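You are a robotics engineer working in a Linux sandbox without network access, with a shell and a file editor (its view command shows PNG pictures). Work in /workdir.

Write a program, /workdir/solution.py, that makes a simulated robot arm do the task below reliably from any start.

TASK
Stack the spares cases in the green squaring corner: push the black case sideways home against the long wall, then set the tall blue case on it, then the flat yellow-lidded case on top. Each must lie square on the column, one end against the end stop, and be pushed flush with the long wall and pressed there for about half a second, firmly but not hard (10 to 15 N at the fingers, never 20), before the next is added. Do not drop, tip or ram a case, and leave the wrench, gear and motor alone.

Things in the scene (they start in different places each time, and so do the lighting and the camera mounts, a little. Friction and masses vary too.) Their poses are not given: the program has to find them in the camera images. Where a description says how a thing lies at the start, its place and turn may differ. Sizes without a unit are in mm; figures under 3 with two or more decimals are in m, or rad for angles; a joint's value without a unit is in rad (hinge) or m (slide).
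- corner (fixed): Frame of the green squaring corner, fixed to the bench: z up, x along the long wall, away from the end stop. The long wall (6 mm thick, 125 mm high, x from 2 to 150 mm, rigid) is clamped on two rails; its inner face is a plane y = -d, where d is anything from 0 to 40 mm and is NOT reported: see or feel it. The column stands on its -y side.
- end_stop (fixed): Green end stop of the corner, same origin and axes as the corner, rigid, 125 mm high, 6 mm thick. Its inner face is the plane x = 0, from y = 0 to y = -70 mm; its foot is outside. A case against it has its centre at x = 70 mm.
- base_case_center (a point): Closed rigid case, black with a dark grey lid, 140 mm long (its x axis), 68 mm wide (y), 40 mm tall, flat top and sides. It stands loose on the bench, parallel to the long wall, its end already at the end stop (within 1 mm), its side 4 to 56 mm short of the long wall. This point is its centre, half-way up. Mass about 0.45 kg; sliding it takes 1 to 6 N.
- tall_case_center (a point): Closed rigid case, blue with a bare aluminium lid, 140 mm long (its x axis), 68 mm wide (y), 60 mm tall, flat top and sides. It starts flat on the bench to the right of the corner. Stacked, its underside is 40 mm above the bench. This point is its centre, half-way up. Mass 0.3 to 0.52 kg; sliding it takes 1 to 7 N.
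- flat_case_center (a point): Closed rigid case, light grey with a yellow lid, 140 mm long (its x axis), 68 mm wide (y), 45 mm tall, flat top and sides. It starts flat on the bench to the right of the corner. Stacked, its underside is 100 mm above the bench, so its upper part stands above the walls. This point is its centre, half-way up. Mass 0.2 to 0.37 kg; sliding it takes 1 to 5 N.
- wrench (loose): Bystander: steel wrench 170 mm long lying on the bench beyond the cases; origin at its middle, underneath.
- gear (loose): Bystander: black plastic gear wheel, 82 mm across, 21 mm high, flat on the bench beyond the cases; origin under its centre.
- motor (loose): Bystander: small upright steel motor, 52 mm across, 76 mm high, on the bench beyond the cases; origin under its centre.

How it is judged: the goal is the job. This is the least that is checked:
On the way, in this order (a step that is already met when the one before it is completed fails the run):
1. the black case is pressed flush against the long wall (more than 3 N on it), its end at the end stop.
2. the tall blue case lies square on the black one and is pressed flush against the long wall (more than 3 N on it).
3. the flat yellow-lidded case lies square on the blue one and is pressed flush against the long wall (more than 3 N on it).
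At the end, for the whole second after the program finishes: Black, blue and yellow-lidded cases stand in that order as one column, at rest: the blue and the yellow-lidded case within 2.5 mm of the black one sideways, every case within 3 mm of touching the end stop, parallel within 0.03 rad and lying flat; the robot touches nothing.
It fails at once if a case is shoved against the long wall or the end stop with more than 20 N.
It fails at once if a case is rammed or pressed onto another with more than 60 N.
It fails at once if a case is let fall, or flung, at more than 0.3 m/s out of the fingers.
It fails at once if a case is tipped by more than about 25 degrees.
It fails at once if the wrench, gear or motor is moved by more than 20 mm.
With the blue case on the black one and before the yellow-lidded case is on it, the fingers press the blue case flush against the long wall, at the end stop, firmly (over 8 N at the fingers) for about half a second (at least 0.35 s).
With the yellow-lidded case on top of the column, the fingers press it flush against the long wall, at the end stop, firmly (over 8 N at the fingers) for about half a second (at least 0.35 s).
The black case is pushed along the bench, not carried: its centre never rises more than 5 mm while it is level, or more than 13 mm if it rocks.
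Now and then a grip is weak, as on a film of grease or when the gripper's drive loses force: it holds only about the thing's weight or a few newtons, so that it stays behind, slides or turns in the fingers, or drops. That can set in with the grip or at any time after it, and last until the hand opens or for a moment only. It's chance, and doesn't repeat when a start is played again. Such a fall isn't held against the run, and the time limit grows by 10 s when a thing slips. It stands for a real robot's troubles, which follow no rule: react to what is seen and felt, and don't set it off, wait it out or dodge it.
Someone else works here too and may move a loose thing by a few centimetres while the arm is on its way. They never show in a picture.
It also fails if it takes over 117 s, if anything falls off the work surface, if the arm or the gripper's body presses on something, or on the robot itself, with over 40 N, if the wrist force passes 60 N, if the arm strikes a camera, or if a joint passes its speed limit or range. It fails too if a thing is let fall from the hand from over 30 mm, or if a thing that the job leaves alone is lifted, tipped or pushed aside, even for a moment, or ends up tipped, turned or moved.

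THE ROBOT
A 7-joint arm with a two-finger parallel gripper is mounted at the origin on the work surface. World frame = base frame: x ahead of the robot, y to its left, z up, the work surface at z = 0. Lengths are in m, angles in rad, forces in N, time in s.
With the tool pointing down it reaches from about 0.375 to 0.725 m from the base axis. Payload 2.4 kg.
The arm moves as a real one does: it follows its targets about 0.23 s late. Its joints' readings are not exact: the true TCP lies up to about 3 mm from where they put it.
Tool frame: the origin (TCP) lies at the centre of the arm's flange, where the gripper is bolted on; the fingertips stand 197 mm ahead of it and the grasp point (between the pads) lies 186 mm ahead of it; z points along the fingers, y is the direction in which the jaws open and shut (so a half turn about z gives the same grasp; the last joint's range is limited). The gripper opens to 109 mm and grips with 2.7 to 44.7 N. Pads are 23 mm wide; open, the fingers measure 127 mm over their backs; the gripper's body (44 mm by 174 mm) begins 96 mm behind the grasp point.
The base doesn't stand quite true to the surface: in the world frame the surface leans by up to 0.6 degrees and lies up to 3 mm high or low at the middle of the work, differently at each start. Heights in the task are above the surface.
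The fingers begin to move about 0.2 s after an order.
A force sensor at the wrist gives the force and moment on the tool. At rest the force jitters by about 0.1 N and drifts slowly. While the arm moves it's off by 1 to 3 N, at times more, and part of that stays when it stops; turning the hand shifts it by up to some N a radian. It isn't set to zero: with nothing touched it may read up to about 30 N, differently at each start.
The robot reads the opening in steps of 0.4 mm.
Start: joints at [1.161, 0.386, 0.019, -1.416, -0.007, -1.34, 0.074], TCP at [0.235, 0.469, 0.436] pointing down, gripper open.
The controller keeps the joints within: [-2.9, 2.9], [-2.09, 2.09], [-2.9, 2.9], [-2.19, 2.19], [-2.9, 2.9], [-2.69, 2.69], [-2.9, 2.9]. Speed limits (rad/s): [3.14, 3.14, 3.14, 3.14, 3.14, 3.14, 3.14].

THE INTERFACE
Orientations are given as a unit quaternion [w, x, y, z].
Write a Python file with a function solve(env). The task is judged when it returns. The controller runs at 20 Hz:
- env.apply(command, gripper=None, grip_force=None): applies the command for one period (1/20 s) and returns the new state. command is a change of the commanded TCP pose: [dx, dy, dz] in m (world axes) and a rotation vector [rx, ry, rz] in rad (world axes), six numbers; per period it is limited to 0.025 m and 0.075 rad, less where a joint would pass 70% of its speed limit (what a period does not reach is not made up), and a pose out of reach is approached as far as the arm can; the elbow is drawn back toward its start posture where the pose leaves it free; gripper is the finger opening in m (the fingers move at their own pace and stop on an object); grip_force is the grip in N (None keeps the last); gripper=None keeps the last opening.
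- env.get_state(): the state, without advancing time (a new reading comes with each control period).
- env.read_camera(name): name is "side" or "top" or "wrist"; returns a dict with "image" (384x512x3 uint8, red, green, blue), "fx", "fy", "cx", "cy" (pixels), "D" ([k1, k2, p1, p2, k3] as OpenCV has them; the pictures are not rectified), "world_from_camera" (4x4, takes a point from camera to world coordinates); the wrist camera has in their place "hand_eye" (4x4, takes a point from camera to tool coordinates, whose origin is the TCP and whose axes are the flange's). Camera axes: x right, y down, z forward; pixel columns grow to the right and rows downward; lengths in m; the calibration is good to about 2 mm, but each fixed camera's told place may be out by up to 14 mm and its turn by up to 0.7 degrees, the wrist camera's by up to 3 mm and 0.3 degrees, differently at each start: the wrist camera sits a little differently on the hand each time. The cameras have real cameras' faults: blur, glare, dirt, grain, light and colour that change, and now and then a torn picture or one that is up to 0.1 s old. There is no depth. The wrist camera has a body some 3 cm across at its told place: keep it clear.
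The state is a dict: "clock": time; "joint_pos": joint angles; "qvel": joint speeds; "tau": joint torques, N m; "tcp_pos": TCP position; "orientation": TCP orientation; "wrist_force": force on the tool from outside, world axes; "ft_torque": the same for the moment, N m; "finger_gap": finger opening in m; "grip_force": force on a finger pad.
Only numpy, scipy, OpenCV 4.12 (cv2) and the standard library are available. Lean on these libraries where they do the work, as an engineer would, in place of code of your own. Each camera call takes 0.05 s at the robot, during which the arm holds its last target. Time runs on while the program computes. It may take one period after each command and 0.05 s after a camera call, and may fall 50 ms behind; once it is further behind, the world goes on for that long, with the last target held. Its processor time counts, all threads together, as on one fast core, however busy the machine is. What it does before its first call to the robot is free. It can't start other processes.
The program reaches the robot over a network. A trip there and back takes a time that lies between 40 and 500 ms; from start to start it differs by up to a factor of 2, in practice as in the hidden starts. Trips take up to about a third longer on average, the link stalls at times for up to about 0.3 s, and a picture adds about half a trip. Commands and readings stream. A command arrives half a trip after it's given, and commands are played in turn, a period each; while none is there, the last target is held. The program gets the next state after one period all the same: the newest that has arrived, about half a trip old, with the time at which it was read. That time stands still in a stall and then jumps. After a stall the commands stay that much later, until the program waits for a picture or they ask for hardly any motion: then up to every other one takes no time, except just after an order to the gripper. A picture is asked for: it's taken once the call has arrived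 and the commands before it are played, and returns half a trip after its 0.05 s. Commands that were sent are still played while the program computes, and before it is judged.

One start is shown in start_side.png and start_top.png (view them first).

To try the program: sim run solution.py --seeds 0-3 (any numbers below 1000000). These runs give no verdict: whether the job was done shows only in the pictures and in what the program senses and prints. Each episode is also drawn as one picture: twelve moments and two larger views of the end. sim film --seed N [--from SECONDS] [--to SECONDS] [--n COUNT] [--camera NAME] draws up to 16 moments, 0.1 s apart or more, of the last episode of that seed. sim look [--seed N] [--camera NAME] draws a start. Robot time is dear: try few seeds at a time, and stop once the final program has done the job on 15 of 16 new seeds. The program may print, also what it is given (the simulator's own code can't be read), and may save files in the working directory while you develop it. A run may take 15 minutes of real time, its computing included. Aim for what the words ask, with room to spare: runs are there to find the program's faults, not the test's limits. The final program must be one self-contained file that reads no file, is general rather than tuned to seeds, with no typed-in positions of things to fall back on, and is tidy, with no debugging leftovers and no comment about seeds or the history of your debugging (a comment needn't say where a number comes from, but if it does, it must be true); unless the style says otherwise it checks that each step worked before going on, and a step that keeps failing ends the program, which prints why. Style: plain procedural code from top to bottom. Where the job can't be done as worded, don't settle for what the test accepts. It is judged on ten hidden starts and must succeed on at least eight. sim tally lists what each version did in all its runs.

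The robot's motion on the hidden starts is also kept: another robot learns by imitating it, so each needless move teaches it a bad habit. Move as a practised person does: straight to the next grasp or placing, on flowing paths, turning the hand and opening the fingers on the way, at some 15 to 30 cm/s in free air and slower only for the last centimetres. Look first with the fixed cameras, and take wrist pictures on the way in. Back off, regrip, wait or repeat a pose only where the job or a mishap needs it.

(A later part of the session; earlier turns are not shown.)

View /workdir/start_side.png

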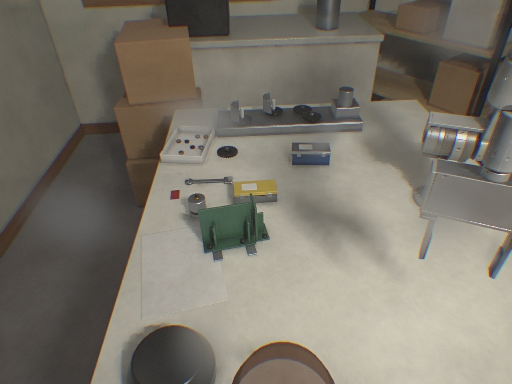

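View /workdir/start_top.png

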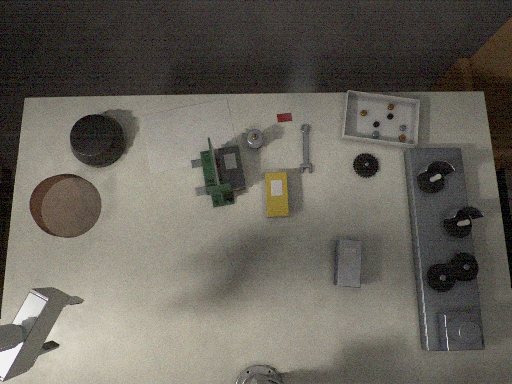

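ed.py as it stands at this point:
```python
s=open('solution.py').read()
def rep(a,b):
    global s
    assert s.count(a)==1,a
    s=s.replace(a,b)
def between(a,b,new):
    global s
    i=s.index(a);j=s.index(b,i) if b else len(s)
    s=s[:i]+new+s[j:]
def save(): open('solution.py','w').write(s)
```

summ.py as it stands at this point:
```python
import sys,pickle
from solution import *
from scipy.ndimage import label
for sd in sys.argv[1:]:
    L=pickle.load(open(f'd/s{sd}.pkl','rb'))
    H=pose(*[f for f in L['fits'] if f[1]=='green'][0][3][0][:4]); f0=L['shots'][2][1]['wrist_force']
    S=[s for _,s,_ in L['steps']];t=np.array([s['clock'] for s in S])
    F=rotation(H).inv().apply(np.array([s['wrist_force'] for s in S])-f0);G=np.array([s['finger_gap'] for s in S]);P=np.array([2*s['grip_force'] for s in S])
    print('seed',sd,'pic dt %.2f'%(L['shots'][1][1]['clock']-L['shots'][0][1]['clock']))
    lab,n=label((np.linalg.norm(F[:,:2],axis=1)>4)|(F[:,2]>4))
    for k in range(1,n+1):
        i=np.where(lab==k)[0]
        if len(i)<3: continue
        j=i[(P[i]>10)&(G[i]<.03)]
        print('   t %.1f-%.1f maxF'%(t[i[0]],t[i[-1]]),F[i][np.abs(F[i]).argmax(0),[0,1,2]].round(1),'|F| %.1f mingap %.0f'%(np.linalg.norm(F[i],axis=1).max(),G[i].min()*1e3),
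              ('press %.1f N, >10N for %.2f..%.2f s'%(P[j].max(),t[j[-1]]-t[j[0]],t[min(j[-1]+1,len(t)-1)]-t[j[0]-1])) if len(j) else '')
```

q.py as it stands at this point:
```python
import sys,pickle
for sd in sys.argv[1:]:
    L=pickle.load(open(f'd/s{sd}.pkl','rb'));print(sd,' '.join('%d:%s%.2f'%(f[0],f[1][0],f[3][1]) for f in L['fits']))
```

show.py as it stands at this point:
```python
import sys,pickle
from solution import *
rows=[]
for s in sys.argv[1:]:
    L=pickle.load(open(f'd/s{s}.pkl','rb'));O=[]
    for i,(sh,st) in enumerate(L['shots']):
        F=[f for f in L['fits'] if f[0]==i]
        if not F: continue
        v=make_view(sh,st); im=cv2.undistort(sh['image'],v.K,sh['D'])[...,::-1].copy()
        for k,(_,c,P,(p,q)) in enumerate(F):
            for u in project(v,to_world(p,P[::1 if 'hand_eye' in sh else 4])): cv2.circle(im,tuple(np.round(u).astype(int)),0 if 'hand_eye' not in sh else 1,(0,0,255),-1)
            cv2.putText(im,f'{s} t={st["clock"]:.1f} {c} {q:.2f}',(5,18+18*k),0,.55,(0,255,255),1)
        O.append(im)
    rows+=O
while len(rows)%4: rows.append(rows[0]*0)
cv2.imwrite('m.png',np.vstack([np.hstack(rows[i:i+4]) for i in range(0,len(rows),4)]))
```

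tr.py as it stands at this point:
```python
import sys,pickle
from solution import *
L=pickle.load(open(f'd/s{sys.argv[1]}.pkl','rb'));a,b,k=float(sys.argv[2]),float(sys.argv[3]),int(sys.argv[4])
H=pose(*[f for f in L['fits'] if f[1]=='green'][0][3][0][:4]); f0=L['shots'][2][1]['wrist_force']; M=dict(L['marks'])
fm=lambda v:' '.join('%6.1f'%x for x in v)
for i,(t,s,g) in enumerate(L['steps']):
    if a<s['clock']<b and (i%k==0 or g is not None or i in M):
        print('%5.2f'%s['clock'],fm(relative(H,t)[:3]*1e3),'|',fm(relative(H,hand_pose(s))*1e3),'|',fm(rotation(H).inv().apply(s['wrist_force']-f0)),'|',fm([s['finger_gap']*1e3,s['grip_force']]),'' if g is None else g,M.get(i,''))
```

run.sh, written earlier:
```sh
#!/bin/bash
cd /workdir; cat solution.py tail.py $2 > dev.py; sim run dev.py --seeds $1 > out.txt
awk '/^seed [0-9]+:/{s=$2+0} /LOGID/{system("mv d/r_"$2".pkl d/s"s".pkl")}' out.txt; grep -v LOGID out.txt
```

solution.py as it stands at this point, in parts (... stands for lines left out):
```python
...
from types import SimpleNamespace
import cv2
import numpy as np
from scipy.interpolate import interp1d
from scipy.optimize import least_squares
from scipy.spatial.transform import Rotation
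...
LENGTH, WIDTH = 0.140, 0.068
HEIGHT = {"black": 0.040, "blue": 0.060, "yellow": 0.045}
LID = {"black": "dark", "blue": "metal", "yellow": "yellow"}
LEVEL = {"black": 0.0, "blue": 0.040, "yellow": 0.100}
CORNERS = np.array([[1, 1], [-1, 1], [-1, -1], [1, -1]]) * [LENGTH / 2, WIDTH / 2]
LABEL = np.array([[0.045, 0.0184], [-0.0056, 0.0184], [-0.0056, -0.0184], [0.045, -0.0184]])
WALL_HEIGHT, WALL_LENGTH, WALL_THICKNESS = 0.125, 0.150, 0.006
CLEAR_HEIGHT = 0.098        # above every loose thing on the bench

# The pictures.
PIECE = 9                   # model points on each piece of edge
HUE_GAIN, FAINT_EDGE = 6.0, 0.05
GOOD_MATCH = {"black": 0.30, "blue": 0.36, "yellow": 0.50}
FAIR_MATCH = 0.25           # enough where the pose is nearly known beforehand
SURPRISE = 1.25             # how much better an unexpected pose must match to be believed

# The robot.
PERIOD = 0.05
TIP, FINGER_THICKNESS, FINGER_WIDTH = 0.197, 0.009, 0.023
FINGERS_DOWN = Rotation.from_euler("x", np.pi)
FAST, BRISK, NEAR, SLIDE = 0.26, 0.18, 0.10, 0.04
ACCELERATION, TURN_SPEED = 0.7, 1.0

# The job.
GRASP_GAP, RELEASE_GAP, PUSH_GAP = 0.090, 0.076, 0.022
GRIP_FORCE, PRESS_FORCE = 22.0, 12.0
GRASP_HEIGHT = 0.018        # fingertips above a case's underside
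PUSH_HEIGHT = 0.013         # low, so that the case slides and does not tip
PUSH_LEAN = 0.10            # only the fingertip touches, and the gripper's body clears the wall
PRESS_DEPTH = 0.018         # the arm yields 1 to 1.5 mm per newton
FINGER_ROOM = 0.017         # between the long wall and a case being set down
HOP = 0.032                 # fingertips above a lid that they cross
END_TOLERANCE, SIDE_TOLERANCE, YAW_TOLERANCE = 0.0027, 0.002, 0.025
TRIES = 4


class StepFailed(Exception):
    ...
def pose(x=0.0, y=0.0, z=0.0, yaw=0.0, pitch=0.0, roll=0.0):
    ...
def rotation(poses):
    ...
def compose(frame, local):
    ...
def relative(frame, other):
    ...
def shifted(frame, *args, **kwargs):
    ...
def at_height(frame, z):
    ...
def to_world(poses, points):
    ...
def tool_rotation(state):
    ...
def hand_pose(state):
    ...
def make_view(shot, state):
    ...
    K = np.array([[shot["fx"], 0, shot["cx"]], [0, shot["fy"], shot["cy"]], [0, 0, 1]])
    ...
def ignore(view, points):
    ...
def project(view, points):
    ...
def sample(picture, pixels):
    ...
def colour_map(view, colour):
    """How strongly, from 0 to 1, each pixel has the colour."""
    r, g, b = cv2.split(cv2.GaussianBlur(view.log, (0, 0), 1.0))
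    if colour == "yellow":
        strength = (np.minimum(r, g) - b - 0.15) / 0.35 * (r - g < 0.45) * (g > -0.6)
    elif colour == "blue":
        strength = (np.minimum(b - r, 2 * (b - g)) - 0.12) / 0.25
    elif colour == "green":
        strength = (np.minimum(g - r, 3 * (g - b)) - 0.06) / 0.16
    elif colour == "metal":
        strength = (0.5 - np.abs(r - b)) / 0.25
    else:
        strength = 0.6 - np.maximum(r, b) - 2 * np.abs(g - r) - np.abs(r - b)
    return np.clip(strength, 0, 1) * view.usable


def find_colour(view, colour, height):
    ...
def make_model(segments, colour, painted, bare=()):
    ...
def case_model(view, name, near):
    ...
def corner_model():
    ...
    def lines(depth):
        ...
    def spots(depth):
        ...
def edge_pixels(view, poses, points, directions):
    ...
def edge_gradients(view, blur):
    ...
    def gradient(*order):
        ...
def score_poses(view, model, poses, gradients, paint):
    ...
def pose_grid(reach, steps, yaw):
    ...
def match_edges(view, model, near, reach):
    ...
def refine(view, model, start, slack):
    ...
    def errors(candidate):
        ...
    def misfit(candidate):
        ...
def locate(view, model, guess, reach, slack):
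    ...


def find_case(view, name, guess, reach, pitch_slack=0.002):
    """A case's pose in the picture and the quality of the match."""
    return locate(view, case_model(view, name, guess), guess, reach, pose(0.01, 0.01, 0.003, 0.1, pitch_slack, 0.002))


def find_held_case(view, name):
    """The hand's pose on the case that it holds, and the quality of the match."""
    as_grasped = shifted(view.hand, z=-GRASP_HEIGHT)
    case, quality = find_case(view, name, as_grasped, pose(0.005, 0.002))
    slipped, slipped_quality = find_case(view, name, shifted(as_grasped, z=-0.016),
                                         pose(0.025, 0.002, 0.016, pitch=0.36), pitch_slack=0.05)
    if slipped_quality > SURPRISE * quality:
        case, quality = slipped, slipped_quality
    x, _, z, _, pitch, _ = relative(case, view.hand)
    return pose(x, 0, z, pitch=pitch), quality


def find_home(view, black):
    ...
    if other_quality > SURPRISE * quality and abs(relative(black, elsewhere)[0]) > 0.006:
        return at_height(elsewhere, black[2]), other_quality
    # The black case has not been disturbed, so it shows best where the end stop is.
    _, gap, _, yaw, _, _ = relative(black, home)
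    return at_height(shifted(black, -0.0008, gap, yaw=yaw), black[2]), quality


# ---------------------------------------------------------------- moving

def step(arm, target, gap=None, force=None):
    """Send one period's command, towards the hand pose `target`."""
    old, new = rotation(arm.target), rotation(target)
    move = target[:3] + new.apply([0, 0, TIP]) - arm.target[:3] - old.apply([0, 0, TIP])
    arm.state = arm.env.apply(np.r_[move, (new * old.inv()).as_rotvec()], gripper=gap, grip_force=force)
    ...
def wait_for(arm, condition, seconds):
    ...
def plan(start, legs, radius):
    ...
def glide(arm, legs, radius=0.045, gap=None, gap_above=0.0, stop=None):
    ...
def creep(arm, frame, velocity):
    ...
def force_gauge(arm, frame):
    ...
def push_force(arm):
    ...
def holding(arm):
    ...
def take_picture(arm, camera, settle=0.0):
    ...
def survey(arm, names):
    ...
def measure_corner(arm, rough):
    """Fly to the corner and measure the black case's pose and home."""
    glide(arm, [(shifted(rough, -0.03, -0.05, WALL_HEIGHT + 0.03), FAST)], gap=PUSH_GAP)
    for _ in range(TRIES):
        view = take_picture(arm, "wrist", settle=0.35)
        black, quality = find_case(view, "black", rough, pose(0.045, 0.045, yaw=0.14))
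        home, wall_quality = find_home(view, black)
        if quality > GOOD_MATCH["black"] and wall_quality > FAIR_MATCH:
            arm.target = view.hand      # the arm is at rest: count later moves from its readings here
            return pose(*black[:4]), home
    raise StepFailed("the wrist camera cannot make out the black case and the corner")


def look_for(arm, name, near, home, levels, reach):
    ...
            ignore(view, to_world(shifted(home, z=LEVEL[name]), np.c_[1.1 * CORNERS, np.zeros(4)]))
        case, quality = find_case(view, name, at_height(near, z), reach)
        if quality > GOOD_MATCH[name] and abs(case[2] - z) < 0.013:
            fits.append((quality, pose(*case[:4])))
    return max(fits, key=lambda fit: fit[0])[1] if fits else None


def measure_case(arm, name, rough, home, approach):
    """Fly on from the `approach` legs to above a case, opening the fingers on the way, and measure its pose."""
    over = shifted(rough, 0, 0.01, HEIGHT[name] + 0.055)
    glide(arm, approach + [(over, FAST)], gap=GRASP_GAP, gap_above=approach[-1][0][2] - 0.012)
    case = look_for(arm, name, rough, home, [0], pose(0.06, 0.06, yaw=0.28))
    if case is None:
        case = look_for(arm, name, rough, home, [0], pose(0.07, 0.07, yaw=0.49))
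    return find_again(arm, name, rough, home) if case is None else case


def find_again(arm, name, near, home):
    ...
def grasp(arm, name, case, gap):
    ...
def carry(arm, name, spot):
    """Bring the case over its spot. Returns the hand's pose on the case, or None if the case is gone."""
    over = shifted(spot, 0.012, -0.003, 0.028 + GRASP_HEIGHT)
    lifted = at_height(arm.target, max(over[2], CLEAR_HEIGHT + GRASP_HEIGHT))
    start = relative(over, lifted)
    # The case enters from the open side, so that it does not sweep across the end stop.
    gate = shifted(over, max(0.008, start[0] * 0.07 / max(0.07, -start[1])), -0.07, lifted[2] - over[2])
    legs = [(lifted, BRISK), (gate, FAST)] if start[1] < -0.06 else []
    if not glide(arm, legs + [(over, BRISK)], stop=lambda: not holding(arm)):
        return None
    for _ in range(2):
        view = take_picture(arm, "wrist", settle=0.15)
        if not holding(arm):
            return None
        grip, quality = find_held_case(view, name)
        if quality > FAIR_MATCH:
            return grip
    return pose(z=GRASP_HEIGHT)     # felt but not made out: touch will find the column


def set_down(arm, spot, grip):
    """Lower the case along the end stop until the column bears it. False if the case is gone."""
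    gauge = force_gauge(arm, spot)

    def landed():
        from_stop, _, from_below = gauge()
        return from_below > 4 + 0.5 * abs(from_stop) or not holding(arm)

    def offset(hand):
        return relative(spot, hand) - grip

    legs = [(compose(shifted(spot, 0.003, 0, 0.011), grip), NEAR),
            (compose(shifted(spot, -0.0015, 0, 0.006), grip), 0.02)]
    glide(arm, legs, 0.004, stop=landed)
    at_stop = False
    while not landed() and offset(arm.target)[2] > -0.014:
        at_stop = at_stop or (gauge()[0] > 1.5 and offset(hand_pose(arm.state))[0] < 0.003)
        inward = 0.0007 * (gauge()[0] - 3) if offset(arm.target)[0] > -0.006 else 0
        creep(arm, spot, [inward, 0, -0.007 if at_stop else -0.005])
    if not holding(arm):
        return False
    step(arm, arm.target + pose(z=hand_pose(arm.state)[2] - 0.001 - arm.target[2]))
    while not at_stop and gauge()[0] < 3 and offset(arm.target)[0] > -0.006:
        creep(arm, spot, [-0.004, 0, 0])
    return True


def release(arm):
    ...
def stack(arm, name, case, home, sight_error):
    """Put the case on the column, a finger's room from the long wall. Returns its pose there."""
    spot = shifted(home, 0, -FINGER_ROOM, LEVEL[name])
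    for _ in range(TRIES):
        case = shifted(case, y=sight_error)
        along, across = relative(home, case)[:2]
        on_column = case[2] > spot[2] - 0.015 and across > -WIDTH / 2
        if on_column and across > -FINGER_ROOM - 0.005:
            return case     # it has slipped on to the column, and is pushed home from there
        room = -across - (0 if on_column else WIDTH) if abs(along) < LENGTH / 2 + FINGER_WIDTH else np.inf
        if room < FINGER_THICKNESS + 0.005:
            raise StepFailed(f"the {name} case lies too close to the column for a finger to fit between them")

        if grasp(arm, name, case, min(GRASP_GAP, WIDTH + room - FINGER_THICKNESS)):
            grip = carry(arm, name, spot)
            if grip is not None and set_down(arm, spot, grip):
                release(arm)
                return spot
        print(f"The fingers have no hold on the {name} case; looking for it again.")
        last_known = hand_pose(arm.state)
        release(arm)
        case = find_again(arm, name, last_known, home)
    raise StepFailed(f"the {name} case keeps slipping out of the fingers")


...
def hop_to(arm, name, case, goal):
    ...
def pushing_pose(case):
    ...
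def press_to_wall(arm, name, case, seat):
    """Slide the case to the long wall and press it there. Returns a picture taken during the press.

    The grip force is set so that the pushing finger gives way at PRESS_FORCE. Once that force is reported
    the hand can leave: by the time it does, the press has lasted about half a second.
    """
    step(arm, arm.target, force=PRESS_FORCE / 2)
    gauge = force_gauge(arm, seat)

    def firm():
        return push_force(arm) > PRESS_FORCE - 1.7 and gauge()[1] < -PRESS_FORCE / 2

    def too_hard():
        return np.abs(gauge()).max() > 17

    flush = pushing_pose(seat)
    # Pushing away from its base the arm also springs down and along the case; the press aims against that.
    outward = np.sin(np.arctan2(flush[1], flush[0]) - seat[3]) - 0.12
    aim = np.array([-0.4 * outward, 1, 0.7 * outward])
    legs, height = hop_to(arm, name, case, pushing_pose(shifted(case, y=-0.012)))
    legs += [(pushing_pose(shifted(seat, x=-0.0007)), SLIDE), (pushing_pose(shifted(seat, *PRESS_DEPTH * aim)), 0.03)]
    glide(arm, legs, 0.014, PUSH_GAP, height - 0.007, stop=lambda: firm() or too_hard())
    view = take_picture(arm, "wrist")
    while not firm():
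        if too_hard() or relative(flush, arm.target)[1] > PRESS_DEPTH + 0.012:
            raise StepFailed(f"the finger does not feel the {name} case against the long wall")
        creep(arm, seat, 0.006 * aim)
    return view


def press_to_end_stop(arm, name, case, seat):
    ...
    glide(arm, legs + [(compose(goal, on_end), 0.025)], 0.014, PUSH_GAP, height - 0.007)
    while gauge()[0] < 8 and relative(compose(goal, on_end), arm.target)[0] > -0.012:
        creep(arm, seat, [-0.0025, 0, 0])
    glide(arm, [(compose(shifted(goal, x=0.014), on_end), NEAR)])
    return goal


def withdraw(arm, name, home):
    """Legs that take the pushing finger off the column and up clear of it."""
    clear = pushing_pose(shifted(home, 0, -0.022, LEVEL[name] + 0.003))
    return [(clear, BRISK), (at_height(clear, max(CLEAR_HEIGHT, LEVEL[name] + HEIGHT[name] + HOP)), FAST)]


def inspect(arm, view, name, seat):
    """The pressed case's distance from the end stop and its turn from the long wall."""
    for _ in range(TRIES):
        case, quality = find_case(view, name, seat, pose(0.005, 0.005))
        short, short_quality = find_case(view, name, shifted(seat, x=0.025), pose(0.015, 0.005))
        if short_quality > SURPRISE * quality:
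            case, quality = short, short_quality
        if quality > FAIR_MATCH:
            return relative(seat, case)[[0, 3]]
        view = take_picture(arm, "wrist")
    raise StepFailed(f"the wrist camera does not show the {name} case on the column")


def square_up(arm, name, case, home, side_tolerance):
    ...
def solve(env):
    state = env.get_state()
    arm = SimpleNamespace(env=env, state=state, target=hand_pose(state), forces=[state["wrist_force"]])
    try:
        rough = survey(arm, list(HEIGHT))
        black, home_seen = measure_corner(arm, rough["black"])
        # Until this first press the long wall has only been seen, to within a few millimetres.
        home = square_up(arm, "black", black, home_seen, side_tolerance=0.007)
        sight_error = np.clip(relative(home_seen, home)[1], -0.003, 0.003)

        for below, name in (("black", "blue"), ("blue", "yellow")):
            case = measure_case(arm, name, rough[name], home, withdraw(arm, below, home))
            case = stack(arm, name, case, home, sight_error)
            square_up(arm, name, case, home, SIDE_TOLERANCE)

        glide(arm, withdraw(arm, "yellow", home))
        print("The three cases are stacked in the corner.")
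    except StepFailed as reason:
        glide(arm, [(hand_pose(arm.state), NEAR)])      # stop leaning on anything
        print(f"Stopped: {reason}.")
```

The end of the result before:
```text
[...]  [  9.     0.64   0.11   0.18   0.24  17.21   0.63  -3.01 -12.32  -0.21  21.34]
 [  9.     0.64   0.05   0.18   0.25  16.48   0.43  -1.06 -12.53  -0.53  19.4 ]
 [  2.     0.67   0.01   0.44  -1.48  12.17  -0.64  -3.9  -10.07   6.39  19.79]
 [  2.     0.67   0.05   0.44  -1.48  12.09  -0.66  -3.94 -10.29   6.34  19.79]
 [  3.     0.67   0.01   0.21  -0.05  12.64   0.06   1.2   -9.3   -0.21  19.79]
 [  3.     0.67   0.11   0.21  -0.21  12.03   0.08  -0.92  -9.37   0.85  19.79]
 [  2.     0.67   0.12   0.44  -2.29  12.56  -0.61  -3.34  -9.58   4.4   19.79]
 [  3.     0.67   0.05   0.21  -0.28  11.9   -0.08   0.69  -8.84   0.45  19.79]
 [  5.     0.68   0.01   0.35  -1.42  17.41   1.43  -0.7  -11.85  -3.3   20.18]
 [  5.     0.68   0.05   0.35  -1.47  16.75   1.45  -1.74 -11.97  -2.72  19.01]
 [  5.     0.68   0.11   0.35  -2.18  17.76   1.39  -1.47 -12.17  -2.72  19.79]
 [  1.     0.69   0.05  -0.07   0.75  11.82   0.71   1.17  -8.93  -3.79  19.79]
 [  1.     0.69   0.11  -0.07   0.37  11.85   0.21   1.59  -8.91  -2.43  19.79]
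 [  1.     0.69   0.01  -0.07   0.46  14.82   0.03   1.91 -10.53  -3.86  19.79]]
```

```bash
cd /workdir; python3 - <<'E'
from ed import *
rep("PRESS_DEPTH = 0.018         # the arm yields 1 to 1.5 mm per newton","PRESS_YIELD = 0.025         # how far the arm yields under PRESS_FORCE, per metre of reach")
rep("    aim = np.array([-0.4 * outward, 1, 0.7 * outward])\n","    aim = np.array([-0.3 * outward, 1, 0.45 * outward])\n    depth = PRESS_YIELD * np.hypot(flush[0], flush[1]) + 0.002\n")
rep("*PRESS_DEPTH * aim","*depth * aim");rep("> PRESS_DEPTH + 0.012","> depth + 0.012")
rep("SURPRISE = 1.25 ","SURE_MATCH = 0.55\nSURPRISE = 1.25 ")
between("def find_held_case","# ---------------------------------------------------------------- moving",'''def unless_surprised(expected, search_elsewhere):
    """The (pose, quality) found where a thing was expected, unless it matches clearly better elsewhere."""
    if expected[1] > SURE_MATCH:
        return expected
    other = search_elsewhere()
    return other if other[1] > SURPRISE * expected[1] else expected


def find_held_case(view, name):
    """The hand's pose on the case that it holds, which may have slid or turned, and the quality of the match."""
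    grasped = shifted(view.hand, z=0.002 - GRASP_HEIGHT)
    case, quality = unless_surprised(
        find_case(view, name, grasped, pose(0.005, 0.002, 0.002)),
        lambda: find_case(view, name, shifted(grasped, z=-0.018), pose(0.025, 0.002, 0.018, pitch=0.36), 0.05))
    x, _, z, _, pitch, _ = relative(case, view.hand)
    return pose(x, 0, z, pitch=pitch), quality


def find_home(view, black):
    """Home, from the walls beside the black case, and the quality of the match."""
    walls, beside = corner_model(), shifted(black, y=0.03)
    slack = pose(0.01, 0.01, 0.0002, 0.1, 0.001, 0.001)
    home, quality = unless_surprised(locate(view, walls, beside, pose(0.002, 0.035), slack),
                                     lambda: locate(view, walls, beside, pose(0.045, 0.05, yaw=0.21), slack))
    along, gap, _, yaw, _, _ = relative(black, home)
    if abs(along) < 0.006:      # the black case stands at the end stop, and shows best where that is
        home = shifted(black, -0.0008, gap, yaw=yaw)
    return at_height(home, black[2]), quality


''')
between("        case, quality = find_case(view, name, seat,","        if quality > FAIR_MATCH:\n            return relative(seat",'''        case, quality = unless_surprised(find_case(view, name, seat, pose(0.005, 0.005)),
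                                         lambda: find_case(view, name, shifted(seat, x=0.025), pose(0.015, 0.005)))
''')
rep("over = shifted(spot, 0.012, -0.003, 0.028 + GRASP_HEIGHT)","over = shifted(spot, 0.012, -0.003, HEIGHT[name] + 0.003)     # clears the column even if the case has slid")
rep("-0.007 if at_stop else -0.005","-0.0045")
rep("shifted(spot, 0.003, 0, 0.011)","shifted(spot, 0.003, 0, 0.010)");rep("shifted(spot, -0.0015, 0, 0.006)","shifted(spot, -0.0015, 0, 0.004)")
rep('"blue": 0.36','"blue": 0.33')
save()
E
cat > inj.py <<'E'

# development only: opens the fingers at a chosen moment to exercise the recovery
import json as _js
_Q=_js.load(open('/workdir/inj.json')); _M=_Q.pop(0); _js.dump(_Q,open('/workdir/inj.json','w'))
_s2,_c2=step,carry; _I=dict(spot=None,n=None)
def carry(arm,name,spot):
    if name==_M['name']: _I['spot']=spot
    return _c2(arm,name,spot)
def step(arm,target,gap=None,force=None):
    if _I['spot'] is not None and _I['n'] is None:
        r=relative(_I['spot'],target)
        if r[1]>_M['y'] and r[2]<_M.get('z',1): _I['n']=0; print('INJECT',_M,arm.state['clock'])
    if _I['n'] is not None:
        if _I['n']==0: gap,force=_M.get('gap'),_M.get('force')
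        if _I['n']==_M['n'] and gap is None: gap,force=0.0,GRIP_FORCE
        _I['n']+=1
    _s2(arm,target,gap,force)
E
echo '[{"name":"yellow","y":-0.14,"gap":0.072,"n":4},{"name":"blue","y":-0.0031,"gap":0.072,"n":4},{"name":"blue","y":-0.12,"gap":0.069,"n":1},{"name":"yellow","y":-0.0029,"z":0.046,"gap":0.072,"n":4}]' > inj.json; ./run.sh 13-16 inj.py; python3 summ.py 13 14 15 16; python3 q.py 13 14 15 16
```

```text
seed 13: stopped at 26.84 s: the force at the wrist passed 60 N (26.84 s, 2.86 s of it while the program computed)
  peaks (forces smoothed over 0.04 s; joint_speed as a share of its limit): {'wrist_N': 61.78, 'joint_speed': 0.27}; upsets: ['tall_case was moved 32 mm at 10.2 s']
  printed:
    Pressed the black case with 12.1 N: -0.2 mm sideways, +0.3 mm lengthways, -0.003 rad.
    INJECT {'name': 'blue', 'y': -0.0031, 'gap': 0.072, 'n': 4} 17.3
    The fingers have no hold on the blue case; looking for it again.
seed 14: stopped at 0.00 s: the program stopped with an error, or used up its computing time (0.0 s)
  peaks (forces smoothed over 0.04 s; joint_speed as a share of its limit): {'wrist_N': 0.0, 'joint_speed': 0.0}
  printed:
    Traceback (most recent call last):
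      File "/workdir/dev.py", line 767, in <module>
        _Q=_js.load(open('/workdir/inj.json')); _M=_Q.pop(0); _js.dump(_Q,open('/workdir/inj.json','w'))
    json.decoder.JSONDecodeError: Expecting value: line 1 column 1 (char 0)
seed 15: ran (47.83 s, 1.92 s of it while the program computed)
  peaks (forces smoothed over 0.04 s; joint_speed as a share of its limit): {'wrist_N': 12.57, 'joint_speed': 0.19}
  printed:
    Pressed the black case with 11.9 N: +4.8 mm sideways, +1.4 mm lengthways, +0.004 rad.
    Pressed the blue case with 11.9 N: +0.4 mm sideways, -0.3 mm lengthways, -0.001 rad.
    INJECT {'name': 'yellow', 'y': -0.14, 'gap': 0.072, 'n': 4} 30.875
    The fingers have no hold on the yellow case; looking for it again.
    Pressed the yellow case with 11.9 N: +1.0 mm sideways, +1.0 mm lengthways, +0.003 rad.
    The three cases are stacked in the corner.
seed 16: ran (50.27 s, 2.48 s of it while the program computed)
  peaks (forces smoothed over 0.04 s; joint_speed as a share of its limit): {'wrist_N': 12.95, 'joint_speed': 0.27}; upsets: ['tall_case was moved 20 mm at 2.6 s']
  printed:
    Pressed the black case with 12.1 N: +2.4 mm sideways, +0.2 mm lengthways, -0.000 rad.
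    Pressed the blue case with 12.1 N: -0.1 mm sideways, -0.7 mm lengthways, +0.005 rad.
    INJECT {'name': 'yellow', 'y': -0.14, 'gap': 0.072, 'n': 4} 28.775
    The fingers have no hold on the yellow case; looking for it again.
    The fingers have no hold on the yellow case; looking for it again.
    Pressed the yellow case with 12.0 N: -0.4 mm sideways, +0.3 mm lengthways, +0.002 rad.
    The three cases are stacked in the corner.
seed 13 drawn, picture: /workdir/pics/film_25_13.png
seed 15 drawn, picture: /workdir/pics/film_25_15.png
seed 16 drawn, picture: /workdir/pics/film_25_16.png
4 run
seed 13 pic dt 0.39
   t 8.2-8.8 maxF [ -4.5 -12.3   5.6] |F| 13.2 mingap 18 press 12.2 N, >10N for 0.54..1.34 s
   t 14.5-14.6 maxF [-0.7  1.3  5.6] |F| 5.8 mingap 68 
13 1:d0.45 1:m0.52 1:y0.78 2:d0.59 2:g0.69 3:d0.73 4:m0.38 5:m0.44 5:m0.44 6:m0.25 6:m0.17 7:m0.26 7:m0.17 9:m0.35 10:m0.35 10:m0.43
Traceback (most recent call last):
  File "/workdir/summ.py", line 5, in <module>
    L=pickle.load(open(f'd/s{sd}.pkl','rb'))
                  ~~~~^^^^^^^^^^^^^^^^^^^^^
FileNotFoundError: [Errno 2] No such file or directory: 'd/s14.pkl'
Traceback (most recent call last):
  File "/workdir/q.py", line 3, in <module>
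    L=pickle.load(open(f'd/s{sd}.pkl','rb'));print(sd,' '.join('%d:%s%.2f'%(f[0],f[1][0],f[3][1]) for f in L['fits']))
                  ~~~~^^^^^^^^^^^^^^^^^^^^^
FileNotFoundError: [Errno 2] No such file or directory: 'd/s14.pkl'
```

```bash
cd /workdir; python3 show.py 13 16; python3 q.py 15 16; python3 summ.py 15 16; python3 tr.py 16 28.5 38 5
```

View /workdir/m.png

```text
15 1:d0.51 1:m0.48 1:y0.73 2:d0.60 2:g0.66 3:d0.69 4:m0.65 5:m0.43 5:m0.49 6:m0.85 7:y0.86 8:y0.24 8:y0.88 9:y0.67 10:y0.89
16 1:d0.48 1:m0.59 1:y0.71 2:d0.68 2:g0.80 3:d0.67 4:m0.73 5:m0.52 5:m0.51 6:m0.84 7:y0.90 8:y0.26 8:y0.90 9:y0.25 9:y0.92 10:y0.77 11:y0.87
seed 15 pic dt 0.32
   t 6.8-8.2 maxF [ -2.9 -12.3   4.7] |F| 13.1 mingap 9 press 12.2 N, >10N for 0.51..1.19 s
   t 13.7-13.9 maxF [-0.9  1.2  7.6] |F| 7.7 mingap 68 
   t 19.9-20.8 maxF [ 4.4 -1.5  8.8] |F| 9.3 mingap 68 
   t 24.0-25.0 maxF [ -2.1 -12.2  -1.9] |F| 12.3 mingap 17 press 11.9 N, >10N for 0.42..0.93 s
   t 40.7-42.0 maxF [ 6.9 -1.5 11.1] |F| 11.2 mingap 68 
   t 44.9-46.0 maxF [ -1.4 -12.4  -2.4] |F| 12.5 mingap 17 press 11.9 N, >10N for 0.49..1.02 s
seed 16 pic dt 0.27
   t 7.8-9.2 maxF [ -2.9 -12.1   4.9] |F| 12.3 mingap 13 press 12.1 N, >10N for 0.50..1.13 s
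   t 13.3-13.5 maxF [0.8 0.2 5.8] |F| 5.8 mingap 68 
   t 17.4-18.3 maxF [5.3 0.9 8.4] |F| 9.3 mingap 68 
   t 21.4-22.6 maxF [ -4.3 -12.1   3.1] |F| 12.7 mingap 16 press 12.1 N, >10N for 0.46..1.02 s
   t 27.1-27.3 maxF [-0.4  0.3  4.8] |F| 4.8 mingap 68 
   t 43.5-44.2 maxF [6.8 2.2 7.9] |F| 9.0 mingap 68 
   t 47.9-48.4 maxF [ -3.3 -12.    2.5] |F| 12.1 mingap 16 press 12.1 N, >10N for 0.44..1.17 s
28.55  -22.1 -232.7  147.8 |  -53.1 -339.7  148.6  347.7   -3.2   -0.6 |   -0.3   -0.8   -2.4 |   67.9   22.0  
28.77   -3.3 -170.5  147.8 |  -36.8 -284.4  149.8  269.1   -2.4    0.3 |   -0.3    0.0   -2.5 |   67.9   22.0  
28.84    0.4 -158.2  147.8 |  -31.7 -267.9  149.9  245.1   -2.5    0.4 |    0.1    1.2   -3.8 |   67.9   22.0 0.072 
29.04   12.7 -113.3  147.8 |  -16.7 -218.1  150.0  172.5   -2.4    0.9 |   -1.1    0.2   -4.6 |   67.9   22.0 0.0 
29.28   16.5  -62.1  147.8 |    1.9 -159.6  151.1   88.4   -5.0    0.7 |    1.0    2.0    1.0 |   71.0    0.0  
29.54   13.3  -31.1  147.8 |   15.8 -101.8  151.4   22.4   -8.6    2.1 |    0.0    0.4   -1.2 |   58.6    0.0 0.076 
29.79   13.3  -31.1  158.4 |   16.3  -52.7  151.3    2.1   -8.2    2.7 |    0.5    1.1    0.1 |   22.1    0.0  
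29.98   13.3  -33.7  186.7 |   13.9  -35.0  150.5    2.8   -4.2    1.3 |    0.8    0.4    0.5 |   11.3    0.0 0.09 
30.03   13.4  -37.3  192.3 |   13.7  -34.0  151.1    1.5   -3.3    0.8 |    0.3    0.4   -0.2 |   17.5    0.0  
30.29   14.2  -76.9  198.7 |   13.3  -32.3  168.3    0.4    2.2   -1.1 |    0.5   -0.8   -0.4 |   55.1    0.0  
30.55   14.8 -107.0  198.7 |   14.3  -50.1  194.0    8.4   -1.7    0.6 |   -0.3    0.6    0.9 |   88.5    0.0  
30.80   14.8 -108.9  198.7 |   15.2  -90.7  199.1   18.4   -0.0   -0.4 |   -0.6    0.3    0.8 |   90.0    0.0  
31.84   14.8 -108.9  198.6 |   14.9 -109.3  199.3   27.9   -1.2    0.3 |    0.1    0.4    0.4 |   90.0    0.0 0.09 pic
32.08   13.5 -106.4  182.4 |   15.0 -109.4  199.3   27.8   -1.3    0.3 |    0.1    0.4    0.4 |   90.0    0.0  
32.34   11.7 -103.0  150.8 |   15.0 -109.2  195.2   22.6   -3.4    0.7 |   -0.1    0.1    0.3 |   90.0    0.0  
32.59   11.5 -102.8  125.0 |   13.2 -105.7  171.6    2.9   -3.7    0.9 |   -0.7    0.9    0.0 |   90.0    0.0  
32.84   11.5 -102.8  100.0 |   12.1 -103.6  142.3   -7.2   -1.6    0.3 |   -0.9   -0.2   -0.1 |   90.0    0.0  
33.09   11.5 -102.8   75.0 |   12.0 -103.3  117.2   -9.1   -1.5    0.3 |    0.1    0.6    0.1 |   90.0    0.0  
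33.34   11.5 -102.8   50.0 |   11.9 -103.1   92.2   -9.6   -1.3    0.7 |    0.2   -0.8    0.3 |   90.0    0.0  
33.58   11.5 -102.8   26.6 |   11.9 -103.1   68.9   -9.6   -1.2    0.8 |    0.4    0.2    1.1 |   90.0    0.0  
33.85   11.5 -102.8   22.1 |   11.9 -103.3   41.6   -9.5   -1.2    0.4 |    0.4    0.6    0.2 |   90.0    0.0 0.0 
34.10   11.5 -102.8   22.1 |   11.7 -103.3   26.1   -9.4   -1.0    0.2 |   -0.4    0.1   -0.2 |   90.0    0.0  
34.35   11.5 -102.8   22.1 |   11.8 -103.4   23.3   -9.4   -1.6   -0.1 |   -0.2    0.4    0.6 |   72.9    0.0  
34.58   11.5 -102.8   28.5 |   12.1 -102.9   23.2   -9.1   -3.0   -0.1 |    0.0    0.1    1.2 |   67.9   22.0  
34.83   11.5 -102.8   66.2 |   12.1 -102.9   23.2   -9.3   -2.7    0.2 |    0.2    0.5    2.4 |   67.9   22.0  
35.08   11.7 -102.7  111.6 |    8.4 -104.3   36.8   -9.9    9.3   -2.6 |   -1.0   -1.8   -2.2 |   67.9   22.0  
35.25   12.7 -101.3  131.0 |   12.6 -103.3   61.0   -9.6   -3.0    0.7 |   -0.2    0.5    0.3 |   34.5    0.0 0.076 
35.34   12.7 -101.3  131.8 |   11.9 -103.4   73.6   -8.4   -0.9    0.2 |   -0.4   -0.4   -0.2 |    8.9    0.0  
35.59   12.7 -101.3  156.5 |   12.5 -102.7  114.6   -7.8   -1.1    0.1 |   -0.4   -0.2    1.8 |    0.4    0.0  
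35.80   12.6 -101.5  187.9 |   13.2 -101.8  130.5   -7.8   -2.3    0.8 |    0.3    0.4   -0.1 |   15.1    0.0 0.09 
35.82   12.4 -101.8  193.1 |   13.2 -101.8  131.5   -7.8   -2.1    0.7 |    0.4    0.4    0.2 |   17.5    0.0  
36.08   11.4 -103.8  198.7 |   13.3 -101.7  160.7   -7.9   -1.5    0.4 |    0.4    0.7   -0.1 |   56.6    0.0  
36.34   11.4 -103.8  198.7 |   12.8 -102.8  191.0   -8.5   -2.6    0.6 |    0.6    0.1    0.1 |   87.3    0.0  
37.31   11.4 -103.8  198.6 |   11.5 -104.3  199.3   -7.8   -1.2    0.2 |   -0.2    0.5    0.1 |   90.0    0.0 0.09 pic
37.45   10.9 -104.1  193.1 |   11.5 -104.3  199.3   -7.8   -1.2    0.2 |    0.2    0.5    0.1 |   90.0    0.0  
37.67    8.4 -105.3  162.7 |   11.6 -104.4  199.3   -7.8   -1.4    0.3 |   -0.1    0.5    0.2 |   90.0    0.0  
37.96    7.7 -105.6  134.8 |   10.6 -105.2  183.8   -8.9   -5.3    1.1 |    0.2    0.2   -0.3 |   90.0    0.0
```

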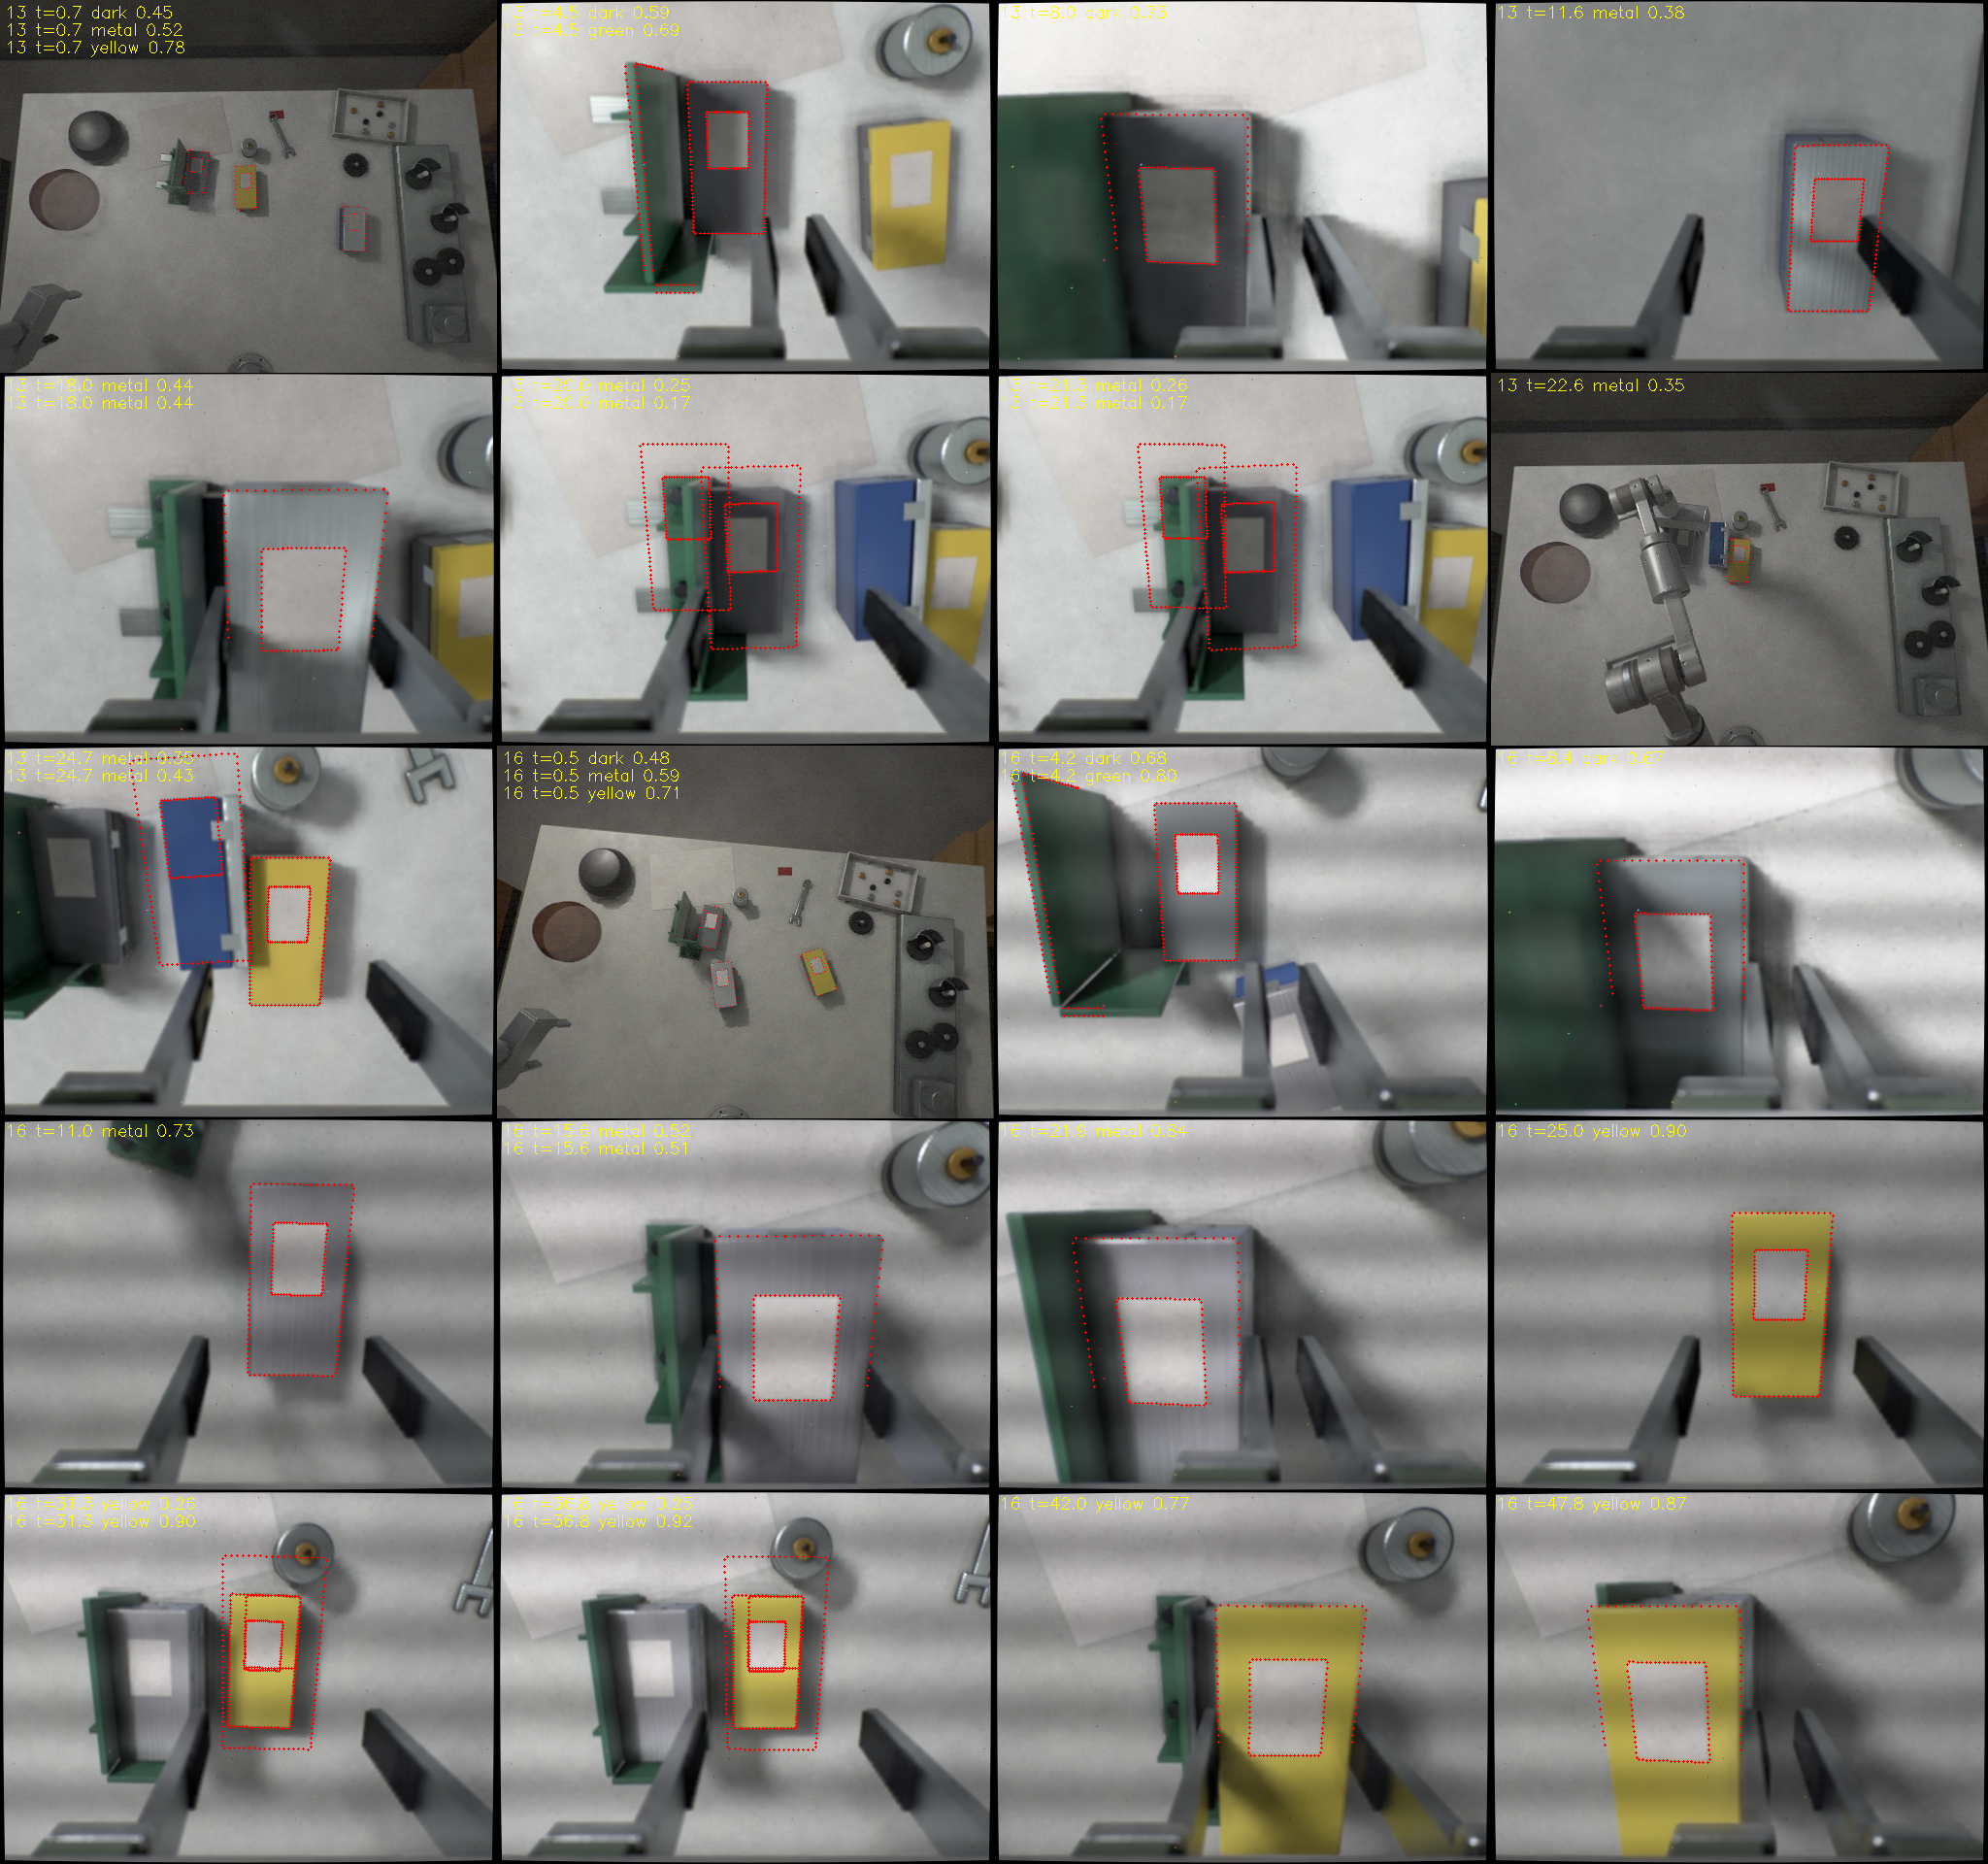

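```bash
cd /workdir; python3 - <<'E'
from ed import *
rep('''    elif colour == "metal":
        strength = (0.5 - np.abs(r - b)) / 0.25
''','''    elif colour == "metal":     # a strong colour counts against it
        return np.clip((0.5 - np.abs(r - b)) / 0.2, -1, 1) * view.usable
''')
rep('"""How strongly, from 0 to 1, each','"""How strongly, up to 1, each')
rep('"blue": 0.33','"blue": 0.31')
rep("shifted(rough, -0.03, -0.05, WALL_HEIGHT + 0.03)","shifted(rough, -0.028, -0.046, WALL_HEIGHT + 0.04)")
rep("CLEAR_HEIGHT = 0.098        # above every loose thing on the bench","OVER_THINGS = 0.098         # clears every loose thing on the bench\nOVER_WALLS = 0.140")
rep("def measure_case(",'''def travel_height(home, case):
    """How high to travel between the column and a case on the bench: higher if the end stop is near the way."""
    along, across = relative(home, case)[:2]
    return OVER_WALLS if along < -0.03 and across > 0.25 * along - 0.125 else OVER_THINGS


def measure_case(''')
between("def measure_case(","    case = look_for(arm, name, rough, home, [0], pose(0.06",'''def measure_case(arm, name, rough, home):
    """Fly from the column to above a case, opening the fingers on the way, and measure its pose."""
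    height = travel_height(home, rough)
    start_height = max(height, LEVEL[name] + HOP)
    over = shifted(rough, 0, 0.005, max(height, HEIGHT[name] + 0.055))
    glide(arm, withdraw(arm, home, start_height) + [(over, FAST)], gap=GRASP_GAP, gap_above=start_height - 0.012)
''')
between("def withdraw(","def inspect",'''def withdraw(arm, home, height):
    """Legs that take the pushing finger off the column and up to `height`."""
    clear = pushing_pose(shifted(home, y=-0.018))
    clear[2] = arm.target[2]
    return [(clear, BRISK), (at_height(clear, height), FAST)]


''')
between("def carry(","    start = relative(over",'''def carry(arm, name, spot, height):
    """Bring the case over its spot. Returns the hand's pose on the case, or None if the case is gone."""
    # A case sliding in the fingers still clears the column's edge, and lands on it before it leaves them.
    lifted = at_height(arm.target, max(spot[2] + HEIGHT[name] + 0.005, height + GRASP_HEIGHT))
    over = shifted(spot, 0.012, -0.001, 0.022 + GRASP_HEIGHT)
''')
rep("grip = carry(arm, name, spot)","grip = carry(arm, name, spot, travel_height(home, case))")
rep('''        for below, name in (("black", "blue"), ("blue", "yellow")):
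            case = measure_case(arm, name, rough[name], home, withdraw(arm, below, home))''','''        for name in ("blue", "yellow"):
            case = measure_case(arm, name, rough[name], home)''')
rep('withdraw(arm, "yellow", home)','withdraw(arm, home, sum(HEIGHT.values()) + HOP)')
save()
t=open('inj.py').read()
t=t.replace("_Q=_js.load(open('/workdir/inj.json')); _M=_Q.pop(0); _js.dump(_Q,open('/workdir/inj.json','w'))","_M=_js.load(open('/workdir/inj.json'))").replace("name,spot)","name,spot,h)")
open('inj.py','w').write(t)
E
echo '{"name":"blue","y":-0.0011,"gap":0.072,"n":4}' > inj.json; ./run.sh 13 inj.py;echo '{"name":"yellow","y":-0.0011,"gap":0.074,"n":400}' > inj.json; ./run.sh 14 inj.py; python3 summ.py 13 14; python3 q.py 13 14
```

```text
seed 13: ran (48.88 s, 1.7 s of it while the program computed)
  peaks (forces smoothed over 0.04 s; joint_speed as a share of its limit): {'wrist_N': 12.96, 'joint_speed': 0.43}; upsets: ['tall_case was moved 32 mm at 10.3 s']
  printed:
    Pressed the black case with 12.0 N: -0.0 mm sideways, +0.3 mm lengthways, +0.000 rad.
    INJECT {'name': 'blue', 'y': -0.0011, 'gap': 0.072, 'n': 4} 17.2
    Pressed the blue case with 12.0 N: +0.2 mm sideways, +11.4 mm lengthways, +0.003 rad.
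    Pressed the blue case with 12.1 N: +0.2 mm sideways, +0.3 mm lengthways, +0.004 rad.
    Pressed the yellow case with 12.0 N: +0.2 mm sideways, +0.9 mm lengthways, +0.002 rad.
    The three cases are stacked in the corner.
seed 13 drawn, picture: /workdir/pics/film_26_13.png
1 run
seed 14: ran (43.79 s, 2.04 s of it while the program computed)
  peaks (forces smoothed over 0.04 s; joint_speed as a share of its limit): {'wrist_N': 12.41, 'joint_speed': 0.33}
  printed:
    Pressed the black case with 12.1 N: +1.3 mm sideways, -0.5 mm lengthways, +0.001 rad.
    Pressed the blue case with 12.2 N: -0.3 mm sideways, -1.5 mm lengthways, -0.000 rad.
    INJECT {'name': 'yellow', 'y': -0.0011, 'gap': 0.074, 'n': 400} 30.1917
    The fingers have no hold on the yellow case; looking for it again.
    Pressed the yellow case with 11.9 N: -0.5 mm sideways, -0.1 mm lengthways, +0.001 rad.
    The three cases are stacked in the corner.
seed 14 drawn, picture: /workdir/pics/film_27_14.png
1 run
seed 13 pic dt 0.39
   t 8.2-8.8 maxF [ -4.1 -12.4   5.6] |F| 13.5 mingap 17 press 12.1 N, >10N for 0.54..1.33 s
   t 14.2-14.5 maxF [-1.2  1.   7.1] |F| 7.2 mingap 68 
   t 18.3-18.7 maxF [ 0.9 -0.8  5.4] |F| 5.5 mingap 68 
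   t 18.8-20.0 maxF [ 4.2 -1.1 10.3] |F| 10.7 mingap 68 
   t 24.0-24.7 maxF [ -3.9 -12.6  -1.5] |F| 12.8 mingap 16 press 12.1 N, >10N for 0.58..1.57 s
   t 29.0-29.7 maxF [ 7.3 -0.5 -3. ] |F| 7.8 mingap 22 
   t 33.3-34.0 maxF [ -3.1 -12.4   2.8] |F| 12.7 mingap 19 press 12.1 N, >10N for 0.58..1.27 s
   t 42.1-42.7 maxF [ 6.  -0.9  9.1] |F| 9.8 mingap 68 
   t 45.8-47.1 maxF [ -2.8 -12.5  -2.6] |F| 12.8 mingap 17 press 12.0 N, >10N for 0.58..1.24 s
seed 14 pic dt 0.32
   t 7.5-8.7 maxF [  1.7 -12.3  -3.8] |F| 12.3 mingap 16 press 12.1 N, >10N for 0.45..0.96 s
   t 13.3-13.6 maxF [-1.4  1.8  7.8] |F| 8.0 mingap 68 
   t 18.4-19.3 maxF [ 6.  -0.4  6.1] |F| 8.0 mingap 68 
   t 22.5-23.7 maxF [  1.7 -12.6  -4.7] |F| 12.9 mingap 15 press 12.2 N, >10N for 0.49..1.07 s
   t 37.3-37.9 maxF [ 5.8 -0.3  8. ] |F| 9.3 mingap 68 
   t 40.8-42.0 maxF [ -0.2 -12.4  -2.6] |F| 12.4 mingap 19 press 12.0 N, >10N for 0.44..0.96 s
13 1:d0.45 1:m0.52 1:y0.78 2:d0.64 2:g0.56 3:d0.75 4:m0.43 5:m0.29 5:m0.44 6:m0.12 6:m0.71 7:m0.72 8:y0.90 9:y0.72 10:y0.88
14 1:d0.45 1:m0.63 1:y0.82 2:d0.56 2:g0.67 3:d0.67 4:m0.64 5:m0.44 5:m0.44 6:m0.77 7:y0.86 9:y0.86 9:y0.17 10:y0.70 11:y0.86
```

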